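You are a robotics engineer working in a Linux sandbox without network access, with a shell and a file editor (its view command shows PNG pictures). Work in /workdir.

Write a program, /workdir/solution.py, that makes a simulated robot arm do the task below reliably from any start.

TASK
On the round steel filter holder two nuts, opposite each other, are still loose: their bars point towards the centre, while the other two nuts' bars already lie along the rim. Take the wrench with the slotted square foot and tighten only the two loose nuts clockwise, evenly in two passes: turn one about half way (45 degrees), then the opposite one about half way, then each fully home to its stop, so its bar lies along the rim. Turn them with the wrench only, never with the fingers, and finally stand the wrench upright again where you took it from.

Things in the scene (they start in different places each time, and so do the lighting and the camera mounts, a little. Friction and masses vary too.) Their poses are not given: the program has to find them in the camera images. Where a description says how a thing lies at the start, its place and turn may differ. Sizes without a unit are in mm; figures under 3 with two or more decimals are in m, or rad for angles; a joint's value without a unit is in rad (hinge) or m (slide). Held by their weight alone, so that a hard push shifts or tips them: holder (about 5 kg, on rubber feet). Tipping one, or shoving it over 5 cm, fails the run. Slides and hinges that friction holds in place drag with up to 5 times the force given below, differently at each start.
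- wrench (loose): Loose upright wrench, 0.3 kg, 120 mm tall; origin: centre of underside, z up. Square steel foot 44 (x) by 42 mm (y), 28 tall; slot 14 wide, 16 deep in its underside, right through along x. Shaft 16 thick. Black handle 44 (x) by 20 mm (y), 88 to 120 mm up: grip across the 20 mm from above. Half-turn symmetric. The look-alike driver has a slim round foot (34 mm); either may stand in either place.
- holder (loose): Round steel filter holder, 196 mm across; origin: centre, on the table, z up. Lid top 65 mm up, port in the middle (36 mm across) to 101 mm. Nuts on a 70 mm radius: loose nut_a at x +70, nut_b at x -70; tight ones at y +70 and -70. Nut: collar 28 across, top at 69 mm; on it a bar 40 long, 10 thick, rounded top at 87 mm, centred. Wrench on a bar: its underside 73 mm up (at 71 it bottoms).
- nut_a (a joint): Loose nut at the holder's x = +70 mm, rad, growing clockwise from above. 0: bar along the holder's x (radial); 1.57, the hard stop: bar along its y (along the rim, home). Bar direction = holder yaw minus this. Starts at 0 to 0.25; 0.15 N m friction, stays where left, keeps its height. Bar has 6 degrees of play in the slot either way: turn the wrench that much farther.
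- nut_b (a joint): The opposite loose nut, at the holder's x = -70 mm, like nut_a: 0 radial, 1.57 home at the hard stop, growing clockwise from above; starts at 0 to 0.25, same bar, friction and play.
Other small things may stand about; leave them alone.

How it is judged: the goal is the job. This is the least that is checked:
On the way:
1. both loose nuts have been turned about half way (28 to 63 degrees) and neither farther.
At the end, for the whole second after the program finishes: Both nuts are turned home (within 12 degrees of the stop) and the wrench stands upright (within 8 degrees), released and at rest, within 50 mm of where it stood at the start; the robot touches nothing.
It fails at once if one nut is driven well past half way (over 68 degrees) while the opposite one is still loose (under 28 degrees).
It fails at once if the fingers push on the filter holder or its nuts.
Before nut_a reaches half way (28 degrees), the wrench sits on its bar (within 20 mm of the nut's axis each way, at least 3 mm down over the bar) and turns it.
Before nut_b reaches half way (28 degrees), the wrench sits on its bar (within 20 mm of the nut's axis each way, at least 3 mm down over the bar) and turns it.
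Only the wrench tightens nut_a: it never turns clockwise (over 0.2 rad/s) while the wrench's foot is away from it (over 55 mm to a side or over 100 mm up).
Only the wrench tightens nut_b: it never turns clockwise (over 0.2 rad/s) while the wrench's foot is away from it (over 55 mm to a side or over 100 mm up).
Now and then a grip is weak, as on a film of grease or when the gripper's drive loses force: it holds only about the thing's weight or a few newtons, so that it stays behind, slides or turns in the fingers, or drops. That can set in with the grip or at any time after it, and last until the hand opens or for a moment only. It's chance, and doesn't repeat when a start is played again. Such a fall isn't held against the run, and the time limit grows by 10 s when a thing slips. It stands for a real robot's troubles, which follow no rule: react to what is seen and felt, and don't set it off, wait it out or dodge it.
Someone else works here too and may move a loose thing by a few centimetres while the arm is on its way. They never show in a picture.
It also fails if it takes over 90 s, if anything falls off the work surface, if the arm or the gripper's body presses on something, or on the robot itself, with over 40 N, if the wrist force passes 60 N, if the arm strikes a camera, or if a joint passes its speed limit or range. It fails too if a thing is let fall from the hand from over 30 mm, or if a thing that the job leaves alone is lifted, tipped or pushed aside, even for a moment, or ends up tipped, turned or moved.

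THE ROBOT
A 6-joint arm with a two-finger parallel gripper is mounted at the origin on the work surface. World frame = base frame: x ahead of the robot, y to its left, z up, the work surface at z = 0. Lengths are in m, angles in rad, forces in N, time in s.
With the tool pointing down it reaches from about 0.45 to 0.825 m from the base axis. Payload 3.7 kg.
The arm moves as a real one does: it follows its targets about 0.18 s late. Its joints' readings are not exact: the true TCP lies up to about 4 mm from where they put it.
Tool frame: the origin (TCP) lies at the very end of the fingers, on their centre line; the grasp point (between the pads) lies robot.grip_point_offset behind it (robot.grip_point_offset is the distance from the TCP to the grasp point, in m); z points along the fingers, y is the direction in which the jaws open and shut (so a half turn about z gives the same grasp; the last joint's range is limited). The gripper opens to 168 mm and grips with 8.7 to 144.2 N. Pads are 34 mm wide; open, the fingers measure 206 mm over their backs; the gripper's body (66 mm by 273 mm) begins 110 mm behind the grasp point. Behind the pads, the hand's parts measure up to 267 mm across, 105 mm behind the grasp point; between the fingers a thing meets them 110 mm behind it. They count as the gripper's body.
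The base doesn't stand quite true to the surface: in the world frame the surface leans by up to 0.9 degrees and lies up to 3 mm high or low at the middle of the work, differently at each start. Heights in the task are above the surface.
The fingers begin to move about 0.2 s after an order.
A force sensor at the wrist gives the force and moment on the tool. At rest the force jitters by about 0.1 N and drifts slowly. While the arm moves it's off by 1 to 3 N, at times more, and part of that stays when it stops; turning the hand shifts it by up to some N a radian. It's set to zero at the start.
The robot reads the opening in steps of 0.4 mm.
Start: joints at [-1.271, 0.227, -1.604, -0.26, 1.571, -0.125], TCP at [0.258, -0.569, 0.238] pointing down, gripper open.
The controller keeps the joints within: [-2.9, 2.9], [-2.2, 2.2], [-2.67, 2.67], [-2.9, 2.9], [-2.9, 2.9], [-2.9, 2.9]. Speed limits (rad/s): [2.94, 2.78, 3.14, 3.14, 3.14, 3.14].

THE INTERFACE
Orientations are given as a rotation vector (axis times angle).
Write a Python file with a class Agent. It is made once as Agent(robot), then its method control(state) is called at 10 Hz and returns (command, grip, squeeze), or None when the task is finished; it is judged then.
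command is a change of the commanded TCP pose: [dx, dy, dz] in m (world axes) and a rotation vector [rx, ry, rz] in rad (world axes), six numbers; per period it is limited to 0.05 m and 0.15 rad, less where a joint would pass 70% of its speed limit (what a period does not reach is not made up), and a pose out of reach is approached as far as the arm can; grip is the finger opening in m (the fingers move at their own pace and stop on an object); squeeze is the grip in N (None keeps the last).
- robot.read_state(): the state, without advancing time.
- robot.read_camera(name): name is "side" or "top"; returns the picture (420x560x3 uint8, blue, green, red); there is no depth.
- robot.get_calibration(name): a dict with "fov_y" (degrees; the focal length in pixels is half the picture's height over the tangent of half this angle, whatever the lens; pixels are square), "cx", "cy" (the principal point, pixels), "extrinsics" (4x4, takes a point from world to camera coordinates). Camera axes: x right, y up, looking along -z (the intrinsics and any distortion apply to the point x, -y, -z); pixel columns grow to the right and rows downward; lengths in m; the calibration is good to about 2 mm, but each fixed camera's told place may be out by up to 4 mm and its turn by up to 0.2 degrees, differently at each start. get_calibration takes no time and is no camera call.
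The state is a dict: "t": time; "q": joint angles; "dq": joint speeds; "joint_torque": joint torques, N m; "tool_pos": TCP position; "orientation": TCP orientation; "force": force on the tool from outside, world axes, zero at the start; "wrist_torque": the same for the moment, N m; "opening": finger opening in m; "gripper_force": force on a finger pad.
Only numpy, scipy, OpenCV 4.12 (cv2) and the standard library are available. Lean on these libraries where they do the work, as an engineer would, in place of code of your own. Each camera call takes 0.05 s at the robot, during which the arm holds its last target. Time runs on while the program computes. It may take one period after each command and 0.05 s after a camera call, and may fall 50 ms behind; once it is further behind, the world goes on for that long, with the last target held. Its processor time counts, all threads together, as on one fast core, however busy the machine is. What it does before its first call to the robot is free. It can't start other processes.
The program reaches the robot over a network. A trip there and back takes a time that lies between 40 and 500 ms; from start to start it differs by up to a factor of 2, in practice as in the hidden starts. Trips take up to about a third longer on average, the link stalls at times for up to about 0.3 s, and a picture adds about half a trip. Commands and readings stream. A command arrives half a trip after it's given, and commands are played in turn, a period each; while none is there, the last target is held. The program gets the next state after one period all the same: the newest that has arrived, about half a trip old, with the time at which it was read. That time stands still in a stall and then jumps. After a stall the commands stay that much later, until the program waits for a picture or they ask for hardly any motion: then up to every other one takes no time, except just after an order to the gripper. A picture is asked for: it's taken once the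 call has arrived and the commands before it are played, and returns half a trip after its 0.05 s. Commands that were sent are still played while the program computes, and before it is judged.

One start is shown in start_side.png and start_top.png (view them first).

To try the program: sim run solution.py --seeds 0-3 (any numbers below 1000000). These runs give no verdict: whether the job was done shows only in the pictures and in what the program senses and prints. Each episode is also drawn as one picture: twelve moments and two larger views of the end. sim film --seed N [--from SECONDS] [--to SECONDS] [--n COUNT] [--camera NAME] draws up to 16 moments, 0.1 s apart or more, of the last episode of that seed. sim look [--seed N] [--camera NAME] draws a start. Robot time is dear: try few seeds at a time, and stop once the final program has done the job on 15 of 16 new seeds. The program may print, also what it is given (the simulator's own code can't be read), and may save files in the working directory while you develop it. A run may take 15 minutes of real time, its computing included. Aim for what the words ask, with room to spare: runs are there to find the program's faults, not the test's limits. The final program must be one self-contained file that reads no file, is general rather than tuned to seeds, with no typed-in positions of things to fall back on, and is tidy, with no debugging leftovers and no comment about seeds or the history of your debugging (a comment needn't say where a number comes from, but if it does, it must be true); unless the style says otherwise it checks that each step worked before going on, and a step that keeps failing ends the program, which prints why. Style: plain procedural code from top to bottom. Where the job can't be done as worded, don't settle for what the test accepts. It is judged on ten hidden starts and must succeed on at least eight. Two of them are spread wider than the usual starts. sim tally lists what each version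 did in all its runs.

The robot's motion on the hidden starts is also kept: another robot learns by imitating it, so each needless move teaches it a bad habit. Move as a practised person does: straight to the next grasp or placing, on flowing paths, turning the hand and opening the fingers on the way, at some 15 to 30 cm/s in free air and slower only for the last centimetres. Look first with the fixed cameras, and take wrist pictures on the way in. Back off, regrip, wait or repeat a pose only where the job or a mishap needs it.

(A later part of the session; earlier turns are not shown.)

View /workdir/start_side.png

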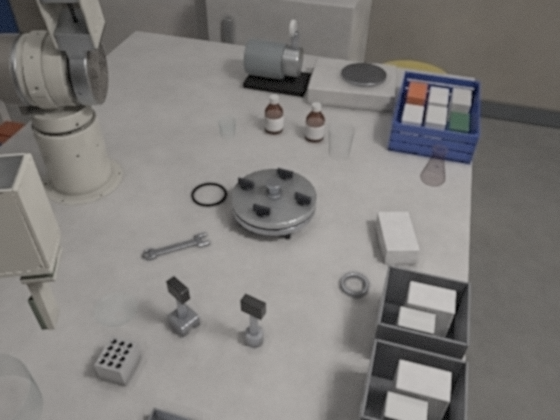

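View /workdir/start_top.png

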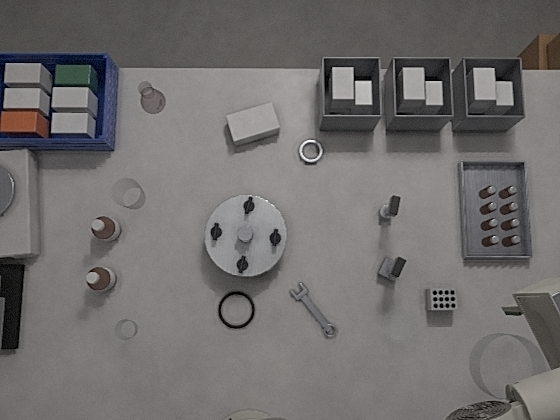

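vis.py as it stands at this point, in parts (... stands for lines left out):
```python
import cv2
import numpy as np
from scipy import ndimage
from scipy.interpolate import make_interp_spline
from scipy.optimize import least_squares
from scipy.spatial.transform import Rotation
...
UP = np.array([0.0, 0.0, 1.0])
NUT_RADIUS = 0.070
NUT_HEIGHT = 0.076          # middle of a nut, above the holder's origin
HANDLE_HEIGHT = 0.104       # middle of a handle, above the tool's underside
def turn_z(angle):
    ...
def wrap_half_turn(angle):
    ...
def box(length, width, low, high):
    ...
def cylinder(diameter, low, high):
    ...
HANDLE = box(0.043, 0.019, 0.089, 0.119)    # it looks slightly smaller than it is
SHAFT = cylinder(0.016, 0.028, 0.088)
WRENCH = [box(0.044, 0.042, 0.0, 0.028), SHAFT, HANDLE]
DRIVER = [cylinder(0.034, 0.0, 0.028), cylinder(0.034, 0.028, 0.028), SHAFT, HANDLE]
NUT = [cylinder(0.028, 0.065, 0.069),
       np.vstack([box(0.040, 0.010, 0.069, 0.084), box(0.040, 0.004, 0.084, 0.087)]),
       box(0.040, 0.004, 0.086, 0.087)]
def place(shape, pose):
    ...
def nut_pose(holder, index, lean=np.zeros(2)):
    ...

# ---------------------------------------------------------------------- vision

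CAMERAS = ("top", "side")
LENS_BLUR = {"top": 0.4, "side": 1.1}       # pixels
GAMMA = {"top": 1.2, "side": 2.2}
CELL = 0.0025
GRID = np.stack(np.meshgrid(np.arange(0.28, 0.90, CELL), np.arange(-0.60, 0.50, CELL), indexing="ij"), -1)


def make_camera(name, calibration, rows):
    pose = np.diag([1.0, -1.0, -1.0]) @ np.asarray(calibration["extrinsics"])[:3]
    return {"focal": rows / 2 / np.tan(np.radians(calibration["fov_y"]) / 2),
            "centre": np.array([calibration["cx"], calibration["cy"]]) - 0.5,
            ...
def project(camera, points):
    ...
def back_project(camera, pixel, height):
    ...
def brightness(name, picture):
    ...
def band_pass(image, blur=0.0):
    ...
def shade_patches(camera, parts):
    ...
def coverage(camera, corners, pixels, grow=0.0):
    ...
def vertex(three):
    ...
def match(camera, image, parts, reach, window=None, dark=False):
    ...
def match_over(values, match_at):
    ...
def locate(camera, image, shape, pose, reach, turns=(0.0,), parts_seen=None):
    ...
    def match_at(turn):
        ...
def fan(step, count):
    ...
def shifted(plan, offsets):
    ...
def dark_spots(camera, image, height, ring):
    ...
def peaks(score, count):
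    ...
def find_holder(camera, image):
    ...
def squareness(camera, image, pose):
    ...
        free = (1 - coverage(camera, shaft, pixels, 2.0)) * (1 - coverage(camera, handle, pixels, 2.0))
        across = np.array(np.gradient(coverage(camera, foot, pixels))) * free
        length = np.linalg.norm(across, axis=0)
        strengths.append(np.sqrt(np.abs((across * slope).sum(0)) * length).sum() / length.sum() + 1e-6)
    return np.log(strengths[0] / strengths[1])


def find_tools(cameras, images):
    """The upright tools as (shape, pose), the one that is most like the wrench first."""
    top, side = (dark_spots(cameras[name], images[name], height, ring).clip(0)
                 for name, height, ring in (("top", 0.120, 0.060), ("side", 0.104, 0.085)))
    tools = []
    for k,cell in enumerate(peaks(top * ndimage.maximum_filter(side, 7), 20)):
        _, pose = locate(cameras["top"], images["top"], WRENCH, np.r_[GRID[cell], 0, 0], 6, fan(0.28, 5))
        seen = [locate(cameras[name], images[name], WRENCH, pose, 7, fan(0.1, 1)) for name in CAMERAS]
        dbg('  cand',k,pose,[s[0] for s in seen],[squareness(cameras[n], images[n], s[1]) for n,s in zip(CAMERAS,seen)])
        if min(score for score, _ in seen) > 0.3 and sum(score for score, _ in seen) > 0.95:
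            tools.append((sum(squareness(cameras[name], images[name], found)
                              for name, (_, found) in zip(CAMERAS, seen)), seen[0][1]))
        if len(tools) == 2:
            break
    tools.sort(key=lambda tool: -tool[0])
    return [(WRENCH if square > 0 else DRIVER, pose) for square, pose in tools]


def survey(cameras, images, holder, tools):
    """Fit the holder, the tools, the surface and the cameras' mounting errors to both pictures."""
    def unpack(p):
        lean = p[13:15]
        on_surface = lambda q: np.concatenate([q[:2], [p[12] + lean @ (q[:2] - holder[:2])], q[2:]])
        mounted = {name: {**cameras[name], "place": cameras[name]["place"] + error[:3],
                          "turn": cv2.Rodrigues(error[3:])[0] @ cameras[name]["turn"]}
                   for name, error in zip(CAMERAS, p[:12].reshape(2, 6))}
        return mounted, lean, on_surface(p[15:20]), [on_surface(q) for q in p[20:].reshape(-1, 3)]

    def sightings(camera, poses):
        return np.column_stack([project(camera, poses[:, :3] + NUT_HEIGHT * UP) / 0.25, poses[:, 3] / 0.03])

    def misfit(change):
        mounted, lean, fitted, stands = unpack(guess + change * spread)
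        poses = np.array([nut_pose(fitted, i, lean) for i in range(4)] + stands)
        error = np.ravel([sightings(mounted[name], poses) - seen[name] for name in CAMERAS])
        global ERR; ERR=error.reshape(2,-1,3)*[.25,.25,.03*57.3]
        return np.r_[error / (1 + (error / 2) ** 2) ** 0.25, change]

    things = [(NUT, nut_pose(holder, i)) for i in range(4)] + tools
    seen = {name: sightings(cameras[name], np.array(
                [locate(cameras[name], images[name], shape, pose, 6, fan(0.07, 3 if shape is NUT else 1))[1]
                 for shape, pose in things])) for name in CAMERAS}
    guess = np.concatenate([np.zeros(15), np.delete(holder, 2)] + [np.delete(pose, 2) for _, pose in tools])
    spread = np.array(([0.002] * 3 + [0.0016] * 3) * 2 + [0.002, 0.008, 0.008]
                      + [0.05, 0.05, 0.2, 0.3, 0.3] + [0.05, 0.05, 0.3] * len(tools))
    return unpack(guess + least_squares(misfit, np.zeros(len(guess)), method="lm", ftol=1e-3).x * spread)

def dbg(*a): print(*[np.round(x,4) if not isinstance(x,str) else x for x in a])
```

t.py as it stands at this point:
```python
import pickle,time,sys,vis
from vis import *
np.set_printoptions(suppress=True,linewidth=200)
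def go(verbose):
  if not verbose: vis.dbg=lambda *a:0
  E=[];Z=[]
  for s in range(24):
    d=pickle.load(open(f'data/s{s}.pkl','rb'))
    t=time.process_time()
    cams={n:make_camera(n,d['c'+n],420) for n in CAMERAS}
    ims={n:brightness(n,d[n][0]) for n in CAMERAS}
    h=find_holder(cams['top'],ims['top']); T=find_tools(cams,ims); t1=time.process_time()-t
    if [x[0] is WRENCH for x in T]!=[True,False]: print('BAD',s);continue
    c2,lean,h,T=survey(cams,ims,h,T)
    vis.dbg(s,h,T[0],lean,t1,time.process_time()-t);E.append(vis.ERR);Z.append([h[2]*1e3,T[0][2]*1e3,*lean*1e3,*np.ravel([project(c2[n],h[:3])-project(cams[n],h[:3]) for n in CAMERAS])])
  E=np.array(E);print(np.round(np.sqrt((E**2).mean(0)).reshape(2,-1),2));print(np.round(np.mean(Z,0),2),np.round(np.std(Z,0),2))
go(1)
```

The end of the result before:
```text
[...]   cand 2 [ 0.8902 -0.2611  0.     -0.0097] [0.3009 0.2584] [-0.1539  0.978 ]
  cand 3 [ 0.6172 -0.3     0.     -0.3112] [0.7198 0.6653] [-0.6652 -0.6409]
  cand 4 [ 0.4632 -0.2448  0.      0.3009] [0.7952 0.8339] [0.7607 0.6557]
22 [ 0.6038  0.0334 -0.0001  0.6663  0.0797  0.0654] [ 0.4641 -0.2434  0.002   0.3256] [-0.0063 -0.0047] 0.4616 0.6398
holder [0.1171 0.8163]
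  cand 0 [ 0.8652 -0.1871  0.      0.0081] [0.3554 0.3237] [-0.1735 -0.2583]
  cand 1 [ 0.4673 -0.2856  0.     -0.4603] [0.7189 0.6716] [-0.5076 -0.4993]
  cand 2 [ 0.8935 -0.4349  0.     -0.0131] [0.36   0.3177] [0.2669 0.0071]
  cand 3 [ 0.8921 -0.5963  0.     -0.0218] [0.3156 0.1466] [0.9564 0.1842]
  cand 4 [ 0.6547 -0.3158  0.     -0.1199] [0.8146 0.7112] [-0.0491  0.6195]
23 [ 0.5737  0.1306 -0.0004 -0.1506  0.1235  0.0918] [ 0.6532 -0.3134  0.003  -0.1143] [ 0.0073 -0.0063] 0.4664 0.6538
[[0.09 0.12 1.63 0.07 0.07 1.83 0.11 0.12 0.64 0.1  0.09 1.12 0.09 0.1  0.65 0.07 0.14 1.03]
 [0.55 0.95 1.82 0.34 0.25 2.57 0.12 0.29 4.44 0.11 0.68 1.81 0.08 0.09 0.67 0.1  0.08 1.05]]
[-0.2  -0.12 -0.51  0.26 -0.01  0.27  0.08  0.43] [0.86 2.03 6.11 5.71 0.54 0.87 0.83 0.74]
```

```bash
cd /workdir; python3 - <<'E'
s=open('vis.py').read()
s=s.replace("np.arange(0.28, 0.90, CELL), np.arange(-0.60, 0.50, CELL)","np.arange(0.26, 0.86, CELL), np.arange(-0.60, 0.50, CELL)")
s=s.replace("    tools = []\n    for k,cell in enumerate(peaks(top * ndimage.maximum_filter(side, 7), 20)):",
'''    possible = (np.linalg.norm(GRID, axis=2) < 0.86) & (np.linalg.norm(GRID - holder[:2], axis=2) > 0.11)
    tools = []
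    for k,cell in enumerate(peaks(top * ndimage.maximum_filter(side, 7) * possible, 15)):''').replace("def find_tools(cameras, images)","def find_tools(cameras, images, holder)")
a=s.index('def survey');b=s.index('def dbg')
s=s[:a]+'''def survey(cameras, images, holder, tools):
    """Fit the holder, the tools, the surface and the cameras' mounting errors to both pictures."""
    shapes = [NUT] * 4 + [shape for shape, _ in tools]
    guess = np.concatenate([np.zeros(15), np.delete(holder, 2)] + [np.delete(pose, 2) for _, pose in tools])
    spread = np.array(([0.002] * 3 + [0.0016] * 3) * 2 + [0.002, 0.008, 0.008]
                      + [0.05, 0.05, 0.2, 0.1, 0.1] + [0.05, 0.05, 0.3] * len(tools))
    noise = np.tile([0.2, 0.2, 0.02], (2, len(shapes), 1))
    noise[1, :4, 2] = 0.05

    def unpack(change):
        p = guess + change * spread
        lean = p[13:15]
        on_surface = lambda q: np.concatenate([q[:2], [p[12] + lean @ (q[:2] - holder[:2])], q[2:]])
        mounted = {name: {**cameras[name], "place": cameras[name]["place"] + error[:3],
                          "turn": cv2.Rodrigues(error[3:])[0] @ cameras[name]["turn"]}
                   for name, error in zip(CAMERAS, p[:12].reshape(2, 6))}
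        return mounted, lean, on_surface(p[15:20]), [on_surface(q) for q in p[20:].reshape(-1, 3)]

    def sightings(change, reach=0, turns=()):
        mounted, lean, fitted, stands = unpack(change)
        rows = []
        for name in CAMERAS:
            poses = np.array([nut_pose(fitted, i, lean) for i in range(4)] + stands)
            if reach:
                poses = np.array([locate(mounted[name], images[name], shape, pose, reach, turns)[1]
                                  for shape, pose in zip(shapes, poses)])
            rows.append(np.column_stack([project(mounted[name], poses[:, :3] + NUT_HEIGHT * UP), poses[:, 3]]))
        return np.array(rows)

    def misfit(change, seen):
        error = np.ravel((sightings(change) - seen) / noise)
        global ERR; ERR=(sightings(change) - seen)*[1,1,57.3] if DEBUG else 0
        return np.r_[2 * np.sign(error) * np.sqrt(np.log1p(error ** 2 / 4)), change]

    change = np.zeros(len(guess))
    for reach, turns in ((6, (0.0,)), (2, fan(0.06, 3))):
        change = least_squares(misfit, change, args=(sightings(change, reach, turns),), method="lm", ftol=1e-3).x
    return unpack(change)

DEBUG=0
'''+s[b:]
open('vis.py','w').write(s)
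E
sed -i 's/find_tools(cams,ims)/find_tools(cams,ims,h)/; s/^go(1)/vis.DEBUG=1;go(1)/' t.py; OMP_NUM_THREADS=1 OPENBLAS_NUM_THREADS=1 python3 t.py | grep -v -e cand -e holder
cat > exp.py <<'E'

import pickle
from types import SimpleNamespace
def dbg(*a): pass
def hand(run):
    x=Rotation.from_rotvec(run.state["orientation"]).as_matrix()[:,0]
    return np.r_[run.state["tool_pos"], np.arctan2(x[1],x[0])]
def step(run,pose):
    d=pose-run.target; run.target=np.array(pose)
    yield np.r_[d[:3],0,0,d[3]],run.opening,run.squeeze
def line(run,goal,v=.25,w=1.0):
    a=run.target; n=int(np.ceil(15*max(np.linalg.norm((goal-a)[:3])/v,abs(goal[3]-a[3])/w,.3)))
    for i in range(1,n+1):
        u=i/n; yield from step(run,a+(goal-a)*u*u*(3-2*u))
def wait(run,n):
    for _ in range(n): yield from step(run,run.target)
def snap(run,tag):
    run.pics.append((tag,{n:run.robot.read_camera(n) for n in CAMERAS},run.robot.read_state())); run.tag=tag
def job(run):
    r=run.robot
    snap(run,'start')
    ims={n:brightness(n,run.pics[0][1][n]) for n in CAMERAS}
    cams={n:make_camera(n,r.get_calibration(n),420) for n in CAMERAS}
    h=find_holder(cams['top'],ims['top']);T=find_tools(cams,ims,h)
    cams,lean,h,T=survey(cams,ims,h,T); w=T[0]; run.sv=(cams,lean,h,T)
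    Z=np.array([0,0,1.,0]);run.opening=.08
    yield from line(run,w+.16*Z); yield from wait(run,2); snap(run,'hover')
    yield from line(run,w+.093*Z,.12); yield from wait(run,3); snap(run,'down')
    run.opening=0
    yield from wait(run,15); snap(run,'closed')
    yield from line(run,w+.23*Z); yield from wait(run,5); snap(run,'lift')
    for i,goal in((0,np.pi/4),(1,np.pi/4),(0,np.pi/2),(1,np.pi/2)):
        n=nut_pose(h,i,lean)+.093*Z
        yield from line(run,n+.115*Z);yield from line(run,n+.097*Z,.1); yield from wait(run,3); snap(run,'above')
        f0=run.state['force']
        while run.target[2]>n[2]+.075:
            f=run.state['force']-f0
            if f[2]>15: return
            yield from step(run,run.target+np.r_[np.clip(f[:2]*3e-5,-.001,.001),-.0015,0])
        yield from wait(run,3);snap(run,'seated')
        end=h[3]-goal-.1
        while run.target[3]>end+1e-6:
            f=run.state['force']-f0
            yield from step(run,run.target+np.r_[np.clip(f[:2]*3e-5,-.001,.001),0,max(-.06,end-run.target[3])])
        yield from wait(run,4);snap(run,'turned');h=h.copy();h[4+i]=goal
        yield from line(run,run.target+[0,0,0,.1]);yield from line(run,run.target+.04*Z,.1)
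    yield from line(run,w+.23*Z);yield from line(run,w+.094*Z,.1);yield from wait(run,3);snap(run,'placed');run.opening=.08;yield from wait(run,8);yield from line(run,w+.18*Z);snap(run,'end')
class Agent:
    def __init__(s,robot):
        s.run=SimpleNamespace(robot=robot,target=None,opening=.168,squeeze=80,pics=[],log=[],tag='');s.job=job(s.run)
    def control(s,state):
        run=s.run;run.state=state
        if run.target is None: run.target=hand(run)
        run.log.append((run.tag,state,run.target,hand(run)))
        c=next(s.job,None)
        if c is None: pickle.dump((run.log,run.pics,run.sv),open('data/last.pkl','wb'))
        return c
E
cat vis.py exp.py > e.py; sim run e.py --seeds 0; mv data/last.pkl data/e0.pkl; sim run e.py --seeds 17; mv data/last.pkl data/e17.pkl
cat > lg.py <<'E'
import pickle,sys,numpy as np
np.set_printoptions(suppress=True,linewidth=200,formatter={'float':lambda x:'%7.2f'%x})
log=pickle.load(open(sys.argv[1],'rb'))[0]
for tag,s,t,h in log:
    if float(sys.argv[2])<=s['t']<=float(sys.argv[3]):print('%-7s%5.2f'%(tag,s['t']),t*[1e3,1e3,1e3,57.3],(h-t)*[1e3,1e3,1e3,57.3],s['force'],s['wrist_torque'],'%.1f %.0f'%(s['opening']*1e3,s['gripper_force']))
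E
python3 lg.py data/e0.pkl 0 19
```

```text
0 [ 0.6019 -0.0465  0.0009 -0.7335  0.0225  0.2062] [ 0.5953 -0.2927 -0.0005  0.1579] [-0.0051  0.0058] 0.2605 0.5651
1 [ 0.5881  0.0459 -0.0019  0.708   0.2103  0.0663] [ 0.5821 -0.3597 -0.0004  0.0623] [-0.0118 -0.0035] 0.3055 0.6528
2 [ 0.5946 -0.0411  0.     -0.5382  0.1357  0.1041] [ 0.6248 -0.3165 -0.0014 -0.5017] [0.0022 0.0054] 0.2378 0.5492
3 [ 0.6187 -0.11   -0.0012  0.2307  0.163   0.2042] [ 0.7209 -0.4021 -0.0005 -0.2555] [0.0094 0.001 ] 0.3135 0.6469
4 [ 0.5712 -0.047  -0.0005 -0.8628  0.1941  0.2319] [ 0.6528 -0.2583 -0.0021 -0.4415] [-0.0066  0.005 ] 0.3843 0.7255
5 [ 0.5287  0.0337  0.0001 -0.084   0.2276  0.2165] [ 0.4603 -0.3075 -0.003  -0.1649] [-0.0012  0.0095] 0.3037 0.6275
6 [ 0.5553 -0.1125  0.0002 -0.2085  0.2454  0.2051] [ 0.5132 -0.269   0.0004  0.0686] [-0.0043 -0.0001] 0.2972 0.6102
7 [ 0.6094  0.1502  0.001  -0.5729  0.1254  0.135 ] [ 0.6226 -0.2981 -0.0026  0.5458] [0.0043 0.0081] 0.2324 0.5573
8 [0.5499 0.1621 0.0003 0.2954 0.039  0.1904] [ 0.4904 -0.3025  0.0025 -0.3514] [-0.0058 -0.0041] 0.2346 0.5485
9 [ 0.6234  0.019  -0.0006  0.1821  0.2037  0.2683] [ 0.4823 -0.2349  0.0011  0.3339] [-0.0083 -0.0023] 0.2328 0.5718
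10 [ 0.5211 -0.0259  0.0012 -0.4967  0.1984  0.192 ] [ 0.5761 -0.2747 -0.0005  0.1723] [-0.0075  0.0049] 0.3066 0.6243
11 [ 0.4923  0.0213 -0.001  -0.2476  0.0465  0.0361] [ 0.4043 -0.286  -0.0007 -0.5873] [ 0.002  -0.0016] 0.2283 0.5648
12 [ 0.6074  0.203  -0.     -0.0667  0.0726  0.1141] [ 0.6444 -0.2523  0.002  -0.3425] [ 0.0088 -0.0037] 0.2372 0.5374
13 [ 0.5108  0.1126  0.0006 -0.0177  0.112   0.1966] [ 0.6012 -0.256  -0.0007 -0.5415] [-0.005   0.0024] 0.2212 0.5279
14 [ 0.5168 -0.0709 -0.001   0.5381  0.1771  0.1106] [ 0.4814 -0.265  -0.      0.5535] [ 0.0037 -0.0054] 0.3696 0.6597
15 [ 0.5448 -0.0337 -0.0013 -0.526   0.2471  0.0172] [ 0.4887 -0.2778 -0.0038 -0.0964] [0.0034 0.0095] 0.2233 0.5247
16 [ 0.6171  0.0484 -0.0001 -0.0179  0.169   0.2244] [ 0.5472 -0.2614  0.0008  0.2237] [-0.0022 -0.0024] 0.2269 0.5426
17 [ 0.4777 -0.0693 -0.0009 -0.5248  0.2928  0.2058] [ 0.4191 -0.3188 -0.0022  0.0283] [0.0012 0.0049] 0.228 0.5439
18 [ 0.5299  0.1151  0.0006 -0.245   0.1976  0.2097] [ 0.4492 -0.3058 -0.0006  0.1448] [0.0055 0.0018] 0.2306 0.5353
19 [ 0.6398  0.0987 -0.0001 -0.5015  0.1645  0.1812] [ 0.4526 -0.3026 -0.0031 -0.0114] [0.005  0.0052] 0.2299 0.5726
20 [ 0.5929 -0.0766  0.0008  0.2486 -0.0173 -0.0114] [ 0.4452 -0.3461  0.0028  0.4182] [ 0.0068 -0.0114] 0.4482 0.7814
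21 [ 0.5687  0.1266 -0.0013 -0.5501  0.0748  0.2156] [ 0.4309 -0.278   0.0025 -0.727 ] [-0.0086 -0.0063] 0.2232 0.5534
22 [ 0.6039  0.0336 -0.0004  0.6639  0.0938  0.0655] [ 0.4641 -0.2434  0.0018  0.3257] [-0.0063 -0.0047] 0.2789 0.6214
23 [ 0.5739  0.1305 -0.0003 -0.1499  0.1212  0.0863] [ 0.6534 -0.3134  0.0033 -0.1168] [ 0.0067 -0.007 ] 0.241 0.5521
[[0.04 0.07 0.33 0.04 0.05 0.29 0.08 0.06 0.55 0.05 0.04 0.9  0.07 0.08 0.52 0.05 0.1  0.62]
 [0.43 0.61 2.69 0.19 0.19 2.61 0.12 0.19 3.77 0.26 0.44 2.78 0.06 0.06 0.53 0.08 0.05 0.64]]
[-0.21 -0.21 -0.57  0.46  0.03  0.26  0.07  0.43] [0.8  1.97 6.1  5.55 0.61 0.84 0.83 0.75]
seed 0: ran (28.66 s, 0.41 s of it while the program computed)
  peaks (forces smoothed over 0.04 s; joint_speed as a share of its limit): {'wrist_N': 44.32, 'joint_speed': 0.39}
seed 0 drawn, picture: /workdir/pics/film_27_0.png
1 run
seed 17: ran (46.42 s, 0.35 s of it while the program computed)
  peaks (forces smoothed over 0.04 s; joint_speed as a share of its limit): {'wrist_N': 7.82, 'joint_speed': 0.4}
seed 17 drawn, picture: /workdir/pics/film_28_17.png
1 run
        0.00 [ 257.46 -568.98  237.59  -65.67] [   0.00    0.00    0.00    0.00] [   0.00    0.00    0.00] [  -0.00   -0.00    0.00] 167.9 0
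start   0.72 [ 258.81 -567.87  237.27  -65.37] [  -1.35   -1.11    0.31   -0.30] [   0.01    0.02    0.02] [   0.00    0.00   -0.00] 167.9 0
start   0.84 [ 262.75 -564.66  236.36  -64.50] [  -5.26   -4.31    1.22   -1.17] [  -0.18   -0.25   -0.08] [  -0.01    0.02   -0.00] 167.9 0
start   0.94 [ 269.05 -559.51  234.91  -63.10] [ -10.50   -8.79    2.47   -2.28] [  -0.80   -1.26   -0.35] [  -0.07    0.07   -0.01] 166.1 0
start   1.04 [ 277.51 -552.59  232.95  -61.23] [ -15.63  -13.05    3.73   -3.40] [  -0.76    0.05    0.35] [  -0.05    0.09   -0.01] 153.7 0
start   1.14 [ 287.93 -544.07  230.54  -58.93] [ -20.22  -16.96    5.15   -4.45] [  -0.59    0.13   -0.03] [  -0.05    0.08    0.00] 138.4 0
start   1.24 [ 300.10 -534.12  227.73  -56.23] [ -24.35  -20.53    6.46   -5.40] [  -1.59    0.33   -0.12] [  -0.05    0.07   -0.00] 122.7 0
start   1.34 [ 313.81 -522.91  224.56  -53.20] [ -28.12  -23.74    7.52   -6.27] [  -1.40    0.12   -1.38] [  -0.04    0.06    0.01] 107.3 0
start   1.44 [ 328.87 -510.60  221.07  -49.87] [ -31.51  -26.62    8.38   -7.04] [  -0.61   -1.42   -0.22] [  -0.03    0.06   -0.01] 91.6 0
start   1.53 [ 345.05 -497.37  217.33  -46.29] [ -35.65  -30.08    9.38   -7.97] [  -2.09    0.58   -0.62] [  -0.03    0.09    0.01] 81.9 0
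start   1.64 [ 362.17 -483.38  213.38  -42.51] [ -37.02  -31.30    9.73   -8.29] [  -0.29   -0.00    1.93] [  -0.02    0.04    0.00] 80.0 0
start   1.74 [ 380.00 -468.80  209.25  -38.56] [ -39.09  -33.04   10.24   -8.76] [  -0.57    0.32    0.06] [  -0.01    0.05   -0.00] 80.0 0
start   1.84 [ 398.35 -453.80  205.01  -34.50] [ -40.70  -34.38   10.70   -9.12] [  -1.06   -0.24   -0.91] [  -0.01    0.08    0.00] 80.0 0
start   1.94 [ 417.01 -438.54  200.69  -30.38] [ -41.77  -35.41   11.73   -9.37] [   0.21   -0.20   -0.41] [   0.00    0.07    0.01] 80.0 0
start   2.04 [ 435.77 -423.21  196.36  -26.23] [ -42.35  -36.04   12.34   -9.52] [  -0.20    0.28   -0.39] [   0.00    0.07    0.01] 80.0 0
start   2.14 [ 454.43 -407.95  192.04  -22.10] [ -42.54  -36.13   12.34   -9.56] [  -2.77    1.01    0.11] [   0.00    0.06    0.00] 80.0 0
start   2.24 [ 472.78 -392.95  187.80  -18.04] [ -42.26  -35.81   12.21   -9.49] [  -1.09   -1.14    0.42] [  -0.00    0.04    0.01] 80.0 0
start   2.34 [ 490.61 -378.37  183.68  -14.10] [ -41.94  -34.57   11.18   -9.32] [  -1.30    0.96   -0.56] [   0.01    0.08    0.02] 80.0 0
start   2.42 [ 507.72 -364.38  179.72  -10.31] [ -43.96  -35.73   11.19   -9.71] [  -1.98   -0.01   -1.30] [   0.01    0.08    0.03] 80.0 0
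start   2.54 [ 523.91 -351.14  175.98   -6.73] [ -39.19  -31.80   10.13   -8.65] [  -4.02   -0.63    0.09] [   0.00    0.06    0.03] 80.0 0
start   2.64 [ 538.97 -338.84  172.50   -3.40] [ -37.01  -29.89    9.59   -8.15] [  -2.02   -0.52   -0.36] [   0.01    0.06    0.02] 80.0 0
start   2.73 [ 552.68 -327.62  169.32   -0.37] [ -35.69  -28.66    9.20   -7.85] [  -1.17    0.42   -1.98] [  -0.00    0.06    0.02] 80.0 0
start   2.84 [ 564.85 -317.68  166.51    2.32] [ -31.25  -24.84    8.06   -6.84] [  -2.48   -0.89   -0.10] [  -0.00    0.07    0.02] 80.0 0
start   2.94 [ 575.27 -309.16  164.10    4.63] [ -27.53  -22.01    7.26   -6.04] [  -1.18    0.26   -0.23] [   0.02    0.05    0.03] 80.0 0
start   3.04 [ 583.73 -302.24  162.14    6.50] [ -23.34  -19.11    6.29   -5.16] [  -2.41   -0.49    1.09] [   0.03    0.05    0.01] 80.0 0
start   3.14 [ 590.03 -297.09  160.69    7.89] [ -18.82  -15.67    5.06   -4.18] [  -2.45   -0.99   -0.13] [  -0.02    0.06    0.02] 80.0 0
start   3.24 [ 593.96 -293.87  159.78    8.76] [ -13.80  -11.69    3.82   -3.07] [  -1.89   -1.21    0.11] [   0.01    0.05    0.03] 80.0 0
start   3.34 [ 595.32 -292.77  159.47    9.06] [  -8.25   -7.22    2.57   -1.85] [  -2.25   -1.54   -0.66] [   0.02    0.05    0.03] 80.0 0
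start   3.44 [ 595.32 -292.77  159.47    9.06] [  -3.65   -3.47    1.54   -0.84] [  -2.58   -0.80    0.15] [   0.02    0.05    0.02] 80.0 0
start   3.54 [ 595.32 -292.77  159.47    9.06] [  -1.33   -1.63    1.10   -0.32] [  -2.37   -0.78   -0.94] [   0.02    0.07    0.02] 80.0 0
hover   3.92 [ 595.32 -292.77  157.17    9.06] [  -0.04   -0.88    3.49   -0.04] [  -2.88   -1.24   -0.66] [  -0.04    0.10    0.03] 80.0 0
hover   4.02 [ 595.32 -292.77  151.01    9.06] [   0.32   -0.87    9.53   -0.02] [  -3.41   -0.64   -0.11] [  -0.01    0.14    0.02] 80.0 0
hover   4.12 [ 595.32 -292.77  142.10    9.06] [   1.17   -1.28   17.40   -0.01] [  -2.25   -1.83    1.10] [  -0.05    0.08    0.03] 80.0 0
hover   4.22 [ 595.32 -292.77  131.53    9.06] [   1.04   -1.11   22.68   -0.00] [  -2.15   -1.80    1.32] [  -0.03    0.09    0.02] 80.0 0
hover   4.32 [ 595.32 -292.77  120.41    9.06] [   0.60   -0.80   25.13   -0.00] [  -2.87   -0.97    0.21] [  -0.02    0.12    0.04] 80.0 0
hover   4.41 [ 595.32 -292.77  109.84    9.06] [   0.31   -0.59   26.19   -0.00] [  -3.53   -0.22    0.14] [  -0.02    0.12    0.01] 80.0 0
hover   4.52 [ 595.32 -292.77  100.92    9.06] [   0.09   -0.45   23.24   -0.00] [  -2.72   -1.15   -0.58] [  -0.04    0.11    0.03] 80.0 0
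hover   4.62 [ 595.32 -292.77   94.76    9.06] [  -0.05   -0.36   18.88   -0.00] [  -3.03   -1.54   -0.43] [  -0.02    0.12    0.03] 80.0 0
hover   4.71 [ 595.32 -292.77   92.47    9.06] [  -0.16   -0.29   12.74   -0.00] [  -2.95   -1.78   -0.01] [  -0.02    0.09    0.03] 80.0 0
hover   4.82 [ 595.32 -292.77   92.47    9.06] [  -0.28   -0.21    5.39   -0.00] [  -2.68   -1.33   -1.23] [  -0.04    0.10    0.03] 80.0 0
hover   4.91 [ 595.32 -292.77   92.47    9.06] [  -0.22   -0.24    2.24   -0.00] [  -2.42   -1.25   -0.97] [  -0.03    0.10    0.03] 80.0 0
hover   5.02 [ 595.32 -292.77   92.47    9.06] [   0.15   -0.50    1.60   -0.00] [  -2.91   -1.30   -0.51] [  -0.04    0.11    0.03] 80.0 0
down    5.39 [ 595.32 -292.77   92.47    9.06] [   0.27   -0.56    1.27   -0.00] [  -2.95   -1.00   -0.22] [  -0.02    0.11    0.02] 80.0 0
down    5.49 [ 595.32 -292.77   92.47    9.06] [   0.20   -0.52    1.07   -0.00] [  -2.69   -1.38   -0.02] [  -0.04    0.11    0.02] 80.0 0
down    5.58 [ 595.32 -292.77   92.47    9.06] [   0.17   -0.51    1.00   -0.00] [  -2.75   -1.36   -0.21] [  -0.04    0.09    0.04] 77.4 0
down    5.69 [ 595.32 -292.77   92.47    9.06] [   0.16   -0.50    0.97   -0.00] [  -2.83   -1.37   -0.20] [  -0.04    0.10    0.03] 63.2 0
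down    5.79 [ 595.32 -292.77   92.47    9.06] [   0.16   -0.49    0.95   -0.00] [  -2.68   -1.52   -0.02] [  -0.03    0.10    0.03] 47.9 0
down    5.88 [ 595.32 -292.77   92.47    9.06] [   0.15   -0.49    0.93   -0.00] [  -2.75   -1.42   -0.16] [  -0.04    0.09    0.02] 34.8 0
down    5.99 [ 595.32 -292.77   92.47    9.06] [   0.17   -0.49    0.94   -0.00] [  -1.32   -1.02   -0.60] [   0.08   -0.18    0.02] 19.8 80
down    6.09 [ 595.32 -292.77   92.47    9.06] [   0.17   -0.46    0.92    0.00] [  -2.73   -1.51   -0.06] [  -0.18    0.12    0.03] 19.8 80
down    6.18 [ 595.32 -292.77   92.47    9.06] [   0.17   -0.46    0.92    0.00] [  -2.86   -1.46   -0.06] [  -0.18    0.12    0.03] 19.8 80
down    6.28 [ 595.32 -292.77   92.47    9.06] [   0.17   -0.46    0.92    0.00] [  -3.02   -1.41   -0.25] [  -0.18    0.11    0.02] 19.8 80
down    6.38 [ 595.32 -292.77   92.47    9.06] [   0.17   -0.46    0.92    0.00] [  -2.81   -1.38   -0.18] [  -0.17    0.13    0.02] 19.8 80
down    6.49 [ 595.32 -292.77   92.47    9.06] [   0.17   -0.46    0.91    0.00] [  -2.69   -1.43   -0.19] [  -0.18    0.12    0.03] 19.8 80
down    6.58 [ 595.32 -292.77   92.47    9.06] [   0.17   -0.46    0.91    0.00] [  -2.68   -1.39    0.02] [  -0.18    0.12    0.01] 19.8 80
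down    6.69 [ 595.32 -292.77   92.47    9.06] [   0.17   -0.46    0.92    0.00] [  -2.82   -1.42   -0.03] [  -0.18    0.11    0.02] 19.8 80
down    6.78 [ 595.32 -292.77   92.47    9.06] [   0.17   -0.46    0.91    0.00] [  -2.88   -1.30   -0.03] [  -0.18    0.12    0.03] 19.8 80
closed  7.16 [ 595.32 -292.77   97.16    9.06] [   0.17   -0.46   -3.78    0.00] [  -2.81   -1.31   -0.05] [  -0.17    0.11    0.02] 19.8 80
closed  7.26 [ 595.32 -292.77  109.76    9.06] [  -0.02   -0.33  -16.38    0.00] [  -1.70   -1.51    0.81] [  -0.18   -0.21    0.02] 19.8 80
closed  7.36 [ 595.32 -292.77  127.98    9.06] [  -1.78    0.81  -32.97    0.00] [  -3.12   -0.89   -5.43] [   0.03    0.18    0.03] 19.8 80
closed  7.46 [ 595.32 -292.77  149.60    9.06] [  -1.59    0.70  -44.21    0.00] [  -3.03    0.11   -4.65] [  -0.03    0.09    0.02] 19.8 80
closed  7.55 [ 595.32 -292.77  172.34    9.06] [  -0.73    0.13  -51.27    0.00] [  -1.81   -0.68   -4.24] [  -0.03    0.07    0.03] 19.8 80
closed  7.66 [ 595.32 -292.77  193.95    9.06] [  -0.13   -0.26  -50.72    0.00] [  -3.38   -1.58   -3.74] [  -0.04    0.08    0.03] 19.8 80
closed  7.76 [ 595.32 -292.77  212.18    9.06] [   0.31   -0.54  -46.72    0.00] [  -3.19   -0.52   -2.08] [  -0.02    0.08    0.03] 19.8 80
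closed  7.86 [ 595.32 -292.77  224.77    9.06] [   0.65   -0.76  -37.48    0.00] [  -1.69   -1.05   -1.07] [  -0.03    0.07    0.03] 19.8 80
closed  7.96 [ 595.32 -292.77  229.47    9.06] [   0.86   -0.90  -23.04    0.00] [  -3.06   -0.93   -1.89] [  -0.04    0.10    0.03] 19.8 80
closed  8.06 [ 595.32 -292.77  229.47    9.06] [   0.98   -0.97   -8.90    0.00] [  -2.56   -0.80   -1.77] [  -0.03    0.08    0.03] 19.8 80
closed  8.16 [ 595.32 -292.77  229.47    9.06] [   0.81   -0.86   -1.67    0.00] [  -3.06   -1.38   -1.38] [  -0.04    0.08    0.02] 19.8 80
closed  8.26 [ 595.32 -292.77  229.47    9.06] [   0.17   -0.45   -0.45    0.00] [  -2.56   -1.49   -2.95] [  -0.03    0.11    0.02] 19.8 80
closed  8.36 [ 595.32 -292.77  229.47    9.06] [  -0.20   -0.21   -0.38    0.00] [  -3.08   -1.71   -2.78] [  -0.02    0.11    0.04] 19.8 80
closed  8.45 [ 595.32 -292.77  229.47    9.06] [  -0.14   -0.25   -0.07    0.00] [  -3.09   -1.21   -2.49] [  -0.03    0.09    0.03] 19.8 80
lift    8.84 [ 596.17 -289.86  229.16    8.30] [  -0.78   -3.29    0.73    0.77] [  -2.78   -1.24   -2.92] [  -0.04    0.08    0.02] 19.8 80
lift    8.93 [ 598.57 -281.72  228.29    6.16] [  -2.97  -11.06    1.84    2.75] [  -3.83   -1.76   -3.01] [  -0.10    0.13    0.03] 19.8 80
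lift    9.04 [ 602.24 -269.22  226.97    2.88] [  -5.49  -20.51    3.44    4.95] [  -3.44   -2.80   -2.16] [  -0.21    0.14    0.04] 19.8 80
lift    9.14 [ 606.94 -253.24  225.27   -1.32] [  -8.08  -29.17    4.30    7.17] [  -2.23   -2.05   -2.29] [  -0.14    0.11    0.02] 19.8 80
lift    9.24 [ 612.41 -234.63  223.30   -6.21] [ -10.28  -36.81    5.14    9.22] [  -2.77   -1.69   -3.36] [  -0.15    0.13    0.03] 19.8 80
lift    9.34 [ 618.39 -214.29  221.14  -11.56] [ -11.90  -42.73    5.86   10.76] [  -1.89   -1.42   -3.01] [  -0.14    0.11    0.02] 19.8 80
lift    9.44 [ 624.63 -193.07  218.89  -17.13] [ -12.87  -46.41    6.36   11.79] [  -2.85   -0.53   -1.20] [  -0.08    0.11    0.01] 19.8 80
lift    9.53 [ 630.87 -171.85  216.64  -22.71] [ -13.75  -49.69    6.82   12.74] [  -1.75   -0.82   -3.56] [  -0.06    0.09    0.01] 19.8 80
lift    9.64 [ 636.85 -151.50  214.48  -28.05] [ -14.07  -50.29    6.90   13.49] [  -0.09   -1.67   -2.23] [   0.08    0.07    0.02] 19.8 80
lift    9.73 [ 642.32 -132.90  212.50  -32.94] [ -15.18  -54.42    7.73   14.19] [  -2.29   -1.38   -3.35] [  -0.13    0.14    0.02] 19.8 80
lift    9.84 [ 647.02 -116.91  210.81  -37.14] [ -13.77  -50.54    8.13   12.99] [  -2.09    0.04   -1.77] [  -0.03    0.09    0.01] 19.8 80
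lift    9.94 [ 650.69 -104.41  209.48  -40.42] [ -11.79  -43.66    7.48   11.37] [  -1.93    1.45   -3.96] [   0.05    0.03    0.01] 19.8 80
lift   10.04 [ 653.09  -96.28  208.62  -42.56] [  -9.51  -33.79    5.71    9.02] [  -1.01    1.97   -3.37] [   0.12    0.01   -0.00] 19.8 80
lift   10.13 [ 653.94  -93.37  208.31  -43.32] [  -6.90  -22.64    3.77    6.27] [  -0.37    1.52   -5.16] [   0.15    0.03   -0.01] 19.8 80
lift   10.23 [ 653.94  -93.37  206.44  -43.32] [  -3.59  -11.00    4.30    3.33] [  -2.17    2.29   -2.81] [   0.18   -0.00   -0.00] 19.8 80
lift   10.34 [ 653.94  -93.37  201.97  -43.32] [  -1.42   -3.40    7.87    1.42] [  -1.17    0.82   -3.41] [   0.17    0.03   -0.00] 19.8 80
lift   10.44 [ 653.94  -93.37  196.65  -43.32] [  -0.05   -1.02   12.65    0.59] [  -1.26    1.53   -2.72] [   0.11    0.04    0.02] 19.8 80
lift   10.54 [ 653.94  -93.37  192.18  -43.32] [   0.90   -1.06   15.09    0.20] [  -0.36   -0.11   -1.60] [   0.01    0.02    0.00] 19.8 80
lift   10.64 [ 653.94  -93.37  190.31  -43.32] [   0.47   -0.94   11.75    0.05] [  -0.57   -1.25   -2.77] [  -0.00    0.06   -0.01] 19.8 80
lift   10.73 [ 653.94  -93.37  190.31  -43.32] [   0.02   -0.82    6.60    0.00] [  -0.91   -0.30   -3.26] [   0.01    0.06    0.01] 19.8 80
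lift   10.84 [ 653.94  -93.37  190.31  -43.32] [  -0.23   -0.76    2.43   -0.02] [  -1.21   -0.05   -3.70] [   0.02    0.06    0.01] 19.8 80
lift   10.93 [ 653.94  -93.37  190.31  -43.32] [  -0.16   -0.78    1.24   -0.03] [  -1.15    0.09   -3.64] [   0.02    0.07   -0.00] 19.8 80
above  11.35 [ 653.94  -93.37  188.81  -43.32] [   0.20   -0.52    2.58   -0.00] [  -1.46    0.12   -3.35] [   0.01    0.07    0.01] 19.8 80
above  11.45 [ 653.93  -93.37  187.31  -43.32] [   0.30   -0.52    3.95   -0.00] [  -1.40    0.03   -3.25] [  -0.01    0.07    0.01] 19.8 80
above  11.56 [ 653.93  -93.37  185.81  -43.32] [   0.30   -0.51    4.32   -0.00] [  -1.37    0.13   -2.69] [   0.02    0.06    0.01] 19.8 80
above  11.66 [ 653.92  -93.37  184.31  -43.32] [   0.16   -0.47    4.13   -0.00] [  -1.06   -0.12   -2.47] [   0.01    0.06    0.02] 19.8 80
above  11.76 [ 653.92  -93.38  182.81  -43.32] [   0.09   -0.45    4.05   -0.00] [  -1.01   -0.23   -2.62] [   0.00    0.07    0.00] 19.8 80
above  11.86 [ 653.93  -93.39  181.31  -43.32] [   0.12   -0.45    4.16   -0.00] [  -1.16   -0.03   -2.81] [   0.02    0.05    0.00] 19.8 80
above  11.96 [ 653.93  -93.39  179.81  -43.32] [   0.14   -0.45    4.24   -0.00] [  -0.26    0.09   -3.14] [   0.01    0.04    0.00] 19.8 80
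above  12.06 [ 653.95  -93.39  178.31  -43.32] [   0.12   -0.45    4.26   -0.00] [  -0.92    0.39   -3.30] [   0.00    0.05   -0.01] 19.8 80
above  12.16 [ 653.96  -93.38  176.81  -43.32] [   0.13   -0.48    4.29   -0.00] [  -1.77   -0.31   -1.34] [  -0.24    0.38    0.03] 19.8 80
above  12.26 [ 653.94  -93.39  175.31  -43.32] [   0.17   -1.08    4.59   -0.00] [  -4.24   -1.70    1.68] [  -0.94    1.24    0.07] 19.8 80
above  12.36 [ 653.85  -93.45  173.81  -43.32] [  -0.00   -1.51    4.51   -0.00] [  -5.24   -3.84    0.40] [  -1.67    1.72    0.10] 19.8 80
above  12.46 [ 653.73  -93.56  172.31  -43.32] [  -0.30   -1.45    4.00   -0.00] [  -5.63   -4.33   -2.12] [  -1.77    1.67    0.12] 19.8 80
above  12.55 [ 653.59  -93.70  170.81  -43.32] [  -0.39   -1.24    3.81   -0.00] [  -4.92   -3.67   -1.74] [  -1.55    1.54    0.10] 19.8 80
above  12.66 [ 653.48  -93.81  169.31  -43.32] [  -0.36   -1.10    3.68   -0.00] [  -4.69   -3.98   -1.77] [  -1.52    1.54    0.12] 19.8 80
above  12.76 [ 653.37  -93.93  167.81  -43.32] [  -0.33   -0.96    3.73   -0.00] [  -4.97   -3.65   -1.66] [  -1.48    1.49    0.12] 19.8 80
above  12.86 [ 653.37  -93.93  167.81  -43.32] [  -0.40   -0.94    2.26   -0.00] [  -4.78   -3.89   -2.07] [  -1.44    1.43    0.11] 19.8 80
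above  12.96 [ 653.37  -93.93  167.81  -43.32] [  -0.53   -0.94    0.97   -0.01] [  -3.93   -3.59   -2.00] [  -1.24    1.19    0.09] 19.8 80
above  13.06 [ 653.37  -93.93  167.81  -43.32] [  -0.48   -0.92    0.54   -0.00] [  -4.80   -3.78   -2.01] [  -1.37    1.55    0.09] 19.8 80
seated 13.43 [ 653.26  -94.05  167.81  -46.76] [  -0.35   -0.86    0.45    3.42] [  -5.13   -3.57   -1.92] [  -1.30    1.63    0.09] 19.8 80
seated 13.53 [ 653.14  -94.16  167.81  -50.20] [  -0.28   -0.86    0.42    5.93] [  -6.63   -4.67   -1.33] [  -2.00    2.06    0.17] 19.8 80
seated 13.62 [ 652.98  -94.30  167.81  -53.64] [  -0.39   -1.29    0.25    7.10] [  -7.83   -6.55   -1.99] [  -2.37    2.51    0.19] 19.8 80
seated 13.72 [ 652.78  -94.50  167.81  -57.08] [  -0.54   -1.63   -0.02    7.57] [  -8.78   -6.43   -1.39] [  -2.54    2.84    0.21] 19.8 80
seated 13.82 [ 652.55  -94.70  167.81  -60.51] [  -0.58   -1.58   -0.30    7.75] [  -8.64   -6.24   -1.31] [  -2.28    2.72    0.22] 19.8 80
seated 13.93 [ 652.33  -94.89  167.81  -63.95] [  -0.61   -1.47   -0.61    7.82] [  -8.04   -6.23   -0.98] [  -2.06    2.66    0.22] 19.8 80
seated 14.03 [ 652.12  -95.08  167.81  -67.39] [  -0.67   -1.34   -0.89    7.84] [  -7.84   -5.06   -1.38] [  -1.82    2.56    0.22] 19.8 80
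seated 14.12 [ 651.92  -95.23  167.81  -70.83] [  -0.70   -1.25   -0.96    7.86] [  -7.14   -4.16   -1.10] [  -1.73    2.62    0.21] 19.8 80
seated 14.22 [ 651.74  -95.36  167.81  -74.27] [  -0.72   -1.19   -0.97    8.15] [  -7.02   -4.45   -1.46] [  -1.64    2.68    0.21] 19.8 80
seated 14.32 [ 651.56  -95.49  167.81  -77.70] [  -0.77   -1.10   -1.02    8.15] [  -7.54   -3.94   -1.03] [  -1.54    2.72    0.22] 19.8 80
seated 14.43 [ 651.37  -95.61  167.81  -81.14] [  -0.82   -0.98   -1.10    7.87] [  -7.59   -3.86   -2.05] [  -1.40    2.79    0.21] 19.8 80
seated 14.53 [ 651.18  -95.73  167.81  -84.58] [  -0.85   -0.84   -1.20    7.87] [  -7.19   -3.10   -1.26] [  -1.25    2.85    0.20] 19.8 80
seated 14.62 [ 651.00  -95.83  167.81  -88.02] [  -0.89   -0.70   -1.27    7.87] [  -7.46   -3.49   -2.13] [  -1.12    2.89    0.21] 19.8 80
seated 14.72 [ 650.81  -95.94  167.81  -91.46] [  -0.90   -0.55   -1.33    7.88] [  -7.51   -3.43   -1.80] [  -0.97    2.94    0.22] 19.8 80
seated 14.82 [ 650.62  -96.04  167.81  -92.77] [  -0.92   -0.37   -1.40    5.76] [  -7.89   -2.17   -1.92] [  -0.82    2.97    0.21] 19.8 80
seated 14.93 [ 650.62  -96.04  167.81  -92.77] [  -1.10   -0.28   -1.45    2.86] [  -6.86   -2.56   -2.95] [  -0.68    2.89    0.20] 19.8 80
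seated 15.02 [ 650.62  -96.04  167.81  -92.77] [  -1.21   -0.22   -1.46    1.28] [  -7.01   -2.15   -3.14] [  -0.58    2.78    0.18] 19.8 80
seated 15.12 [ 650.62  -96.04  167.81  -92.77] [  -1.26   -0.16   -1.46    0.54] [  -6.77   -1.69   -2.50] [  -0.53    2.75    0.18] 19.8 80
seated 15.22 [ 650.62  -96.04  167.81  -92.77] [  -1.27   -0.14   -1.47    0.24] [  -6.81   -1.75   -2.18] [  -0.53    2.77    0.19] 19.8 80
turned 15.57 [ 650.62  -96.04  167.81  -92.17] [  -1.28   -0.14   -1.47   -0.49] [  -6.82   -2.01   -2.26] [  -0.50    2.78    0.17] 19.8 80
turned 15.68 [ 650.62  -96.04  167.81  -90.75] [  -1.28   -0.13   -1.47   -1.86] [  -6.18   -1.83   -2.61] [  -0.50    2.72    0.17] 19.8 80
turned 15.78 [ 650.62  -96.04  167.81  -89.05] [  -1.20    0.04   -1.46   -3.07] [  -5.53   -0.93   -3.43] [  -0.35    2.38    0.14] 19.8 80
turned 15.88 [ 650.62  -96.04  167.81  -87.63] [  -1.01    0.21   -1.35   -3.32] [  -3.60   -0.57   -3.50] [  -0.24    1.74    0.09] 19.8 80
turned 15.98 [ 650.62  -96.04  167.81  -87.04] [  -0.72    0.41   -1.10   -2.51] [  -2.42   -0.08   -3.64] [  -0.08    1.25    0.06] 19.8 80
turned 16.08 [ 650.62  -96.04  170.03  -87.04] [  -0.45    0.46   -2.75   -1.24] [  -1.43   -0.07   -3.53] [   0.05    1.02    0.05] 19.8 80
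turned 16.18 [ 650.62  -96.04  175.74  -87.04] [  -0.24    0.24   -7.68   -0.49] [  -2.23   -0.40   -3.52] [   0.01    1.14    0.06] 19.8 80
turned 16.28 [ 650.62  -96.04  183.55  -87.04] [  -0.22    0.04  -13.38   -0.19] [  -1.48   -0.43   -4.33] [  -0.04    0.75    0.04] 19.8 80
turned 16.38 [ 650.62  -96.04  192.07  -87.04] [  -0.10   -0.12  -16.98   -0.07] [  -2.45   -0.78   -4.39] [  -0.07    0.98    0.05] 19.8 80
turned 16.48 [ 650.62  -96.04  199.88  -87.04] [   0.45   -0.29  -17.16   -0.03] [   1.14   -0.08   -3.87] [  -0.00    0.00   -0.01] 19.8 80
turned 16.58 [ 650.62  -96.04  205.59  -87.04] [   1.26   -0.51  -14.89   -0.01] [   0.58   -0.26   -2.08] [  -0.03   -0.04   -0.01] 19.8 80
turned 16.68 [ 650.62  -96.04  207.81  -87.04] [   0.65   -0.34  -12.41   -0.01] [  -0.30    0.05   -3.37] [   0.01    0.05    0.01] 19.8 80
turned 16.78 [ 647.16  -92.74  207.86  -85.90] [   3.75   -3.55   -7.32   -1.14] [   0.40   -0.15   -3.30] [  -0.00    0.04   -0.01] 19.8 80
turned 16.88 [ 637.91  -83.88  208.01  -82.85] [  13.29  -12.49   -2.34   -4.18] [   1.91   -0.74   -1.76] [  -0.04   -0.06   -0.01] 19.8 80
turned 16.98 [ 624.52  -71.05  208.22  -78.43] [  25.65  -25.04   -0.06   -8.19] [   2.13   -1.19   -1.81] [  -0.15   -0.15    0.00] 19.8 80
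turned 17.08 [ 608.64  -55.84  208.47  -73.19] [  36.22  -36.33   -0.67  -11.89] [   1.84   -2.36   -1.68] [  -0.21   -0.14   -0.01] 19.8 80
turned 17.18 [ 591.93  -39.84  208.74  -67.68] [  43.40  -43.40   -1.40  -14.42] [   0.73   -0.30   -3.47] [  -0.14   -0.12   -0.00] 19.8 80
turned 17.28 [ 576.05  -24.63  208.99  -62.44] [  46.78  -46.23   -0.81  -15.49] [   0.47   -0.23   -2.92] [  -0.09   -0.09   -0.01] 19.8 80
turned 17.38 [ 562.65  -11.80  209.20  -58.02] [  45.33  -44.40    0.05  -14.97] [   0.38   -0.99   -4.31] [  -0.04   -0.01    0.00] 19.8 80
turned 17.48 [ 553.40   -2.94  209.34  -54.97] [  38.86  -37.83    0.85  -12.82] [   1.06    1.16   -4.44] [   0.04    0.05   -0.00] 19.8 80
turned 17.58 [ 549.95    0.36  209.40  -53.83] [  27.36  -26.51    1.60   -9.03] [  -0.57    1.41   -3.88] [   0.09    0.14    0.02] 19.8 80
turned 17.68 [ 549.95    0.36  207.53  -53.83] [  14.83  -14.29    4.14   -4.90] [  -2.86    2.27   -2.91] [   0.16    0.20    0.02] 19.8 80
turned 17.78 [ 549.95    0.36  203.06  -53.83] [   6.38   -6.00    9.14   -2.11] [  -2.26    1.35   -2.44] [   0.18    0.25    0.02] 19.8 80
turned 17.88 [ 549.95    0.36  197.73  -53.83] [   2.71   -2.25   13.97   -0.76] [  -0.89    1.31   -2.39] [   0.11    0.13    0.01] 19.8 80
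turned 17.98 [ 549.95    0.36  193.27  -53.83] [   1.41   -1.41   15.23   -0.30] [  -1.50    0.70   -2.16] [   0.02    0.06    0.00] 19.8 80
turned 18.07 [ 549.95    0.36  191.40  -53.83] [   0.75   -1.31   12.60   -0.16] [  -0.58    0.98   -2.55] [   0.01    0.05   -0.00] 19.8 80
turned 18.18 [ 549.95    0.36  191.40  -53.83] [   0.14   -1.13    6.72   -0.09] [  -1.21   -0.54   -4.01] [   0.00    0.05    0.01] 19.8 80
turned 18.28 [ 549.95    0.36  191.40  -53.83] [  -0.20   -0.86    2.69   -0.05] [  -0.01    0.01   -3.74] [  -0.00    0.04    0.01] 19.8 80
turned 18.38 [ 549.95    0.36  191.40  -53.83] [  -0.17   -0.69    1.12   -0.03] [  -0.65    0.11   -3.00] [  -0.00    0.05    0.01] 19.8 80
above  18.82 [ 549.95    0.36  189.90  -53.83] [   0.17   -0.51    2.39   -0.00] [  -0.60   -0.03   -2.75] [   0.00    0.04    0.01] 19.8 80
above  18.93 [ 549.95    0.36  188.40  -53.83] [   0.27   -0.52    3.84   -0.00] [  -0.40    0.01   -2.72] [   0.00    0.04    0.00] 19.8 80
```

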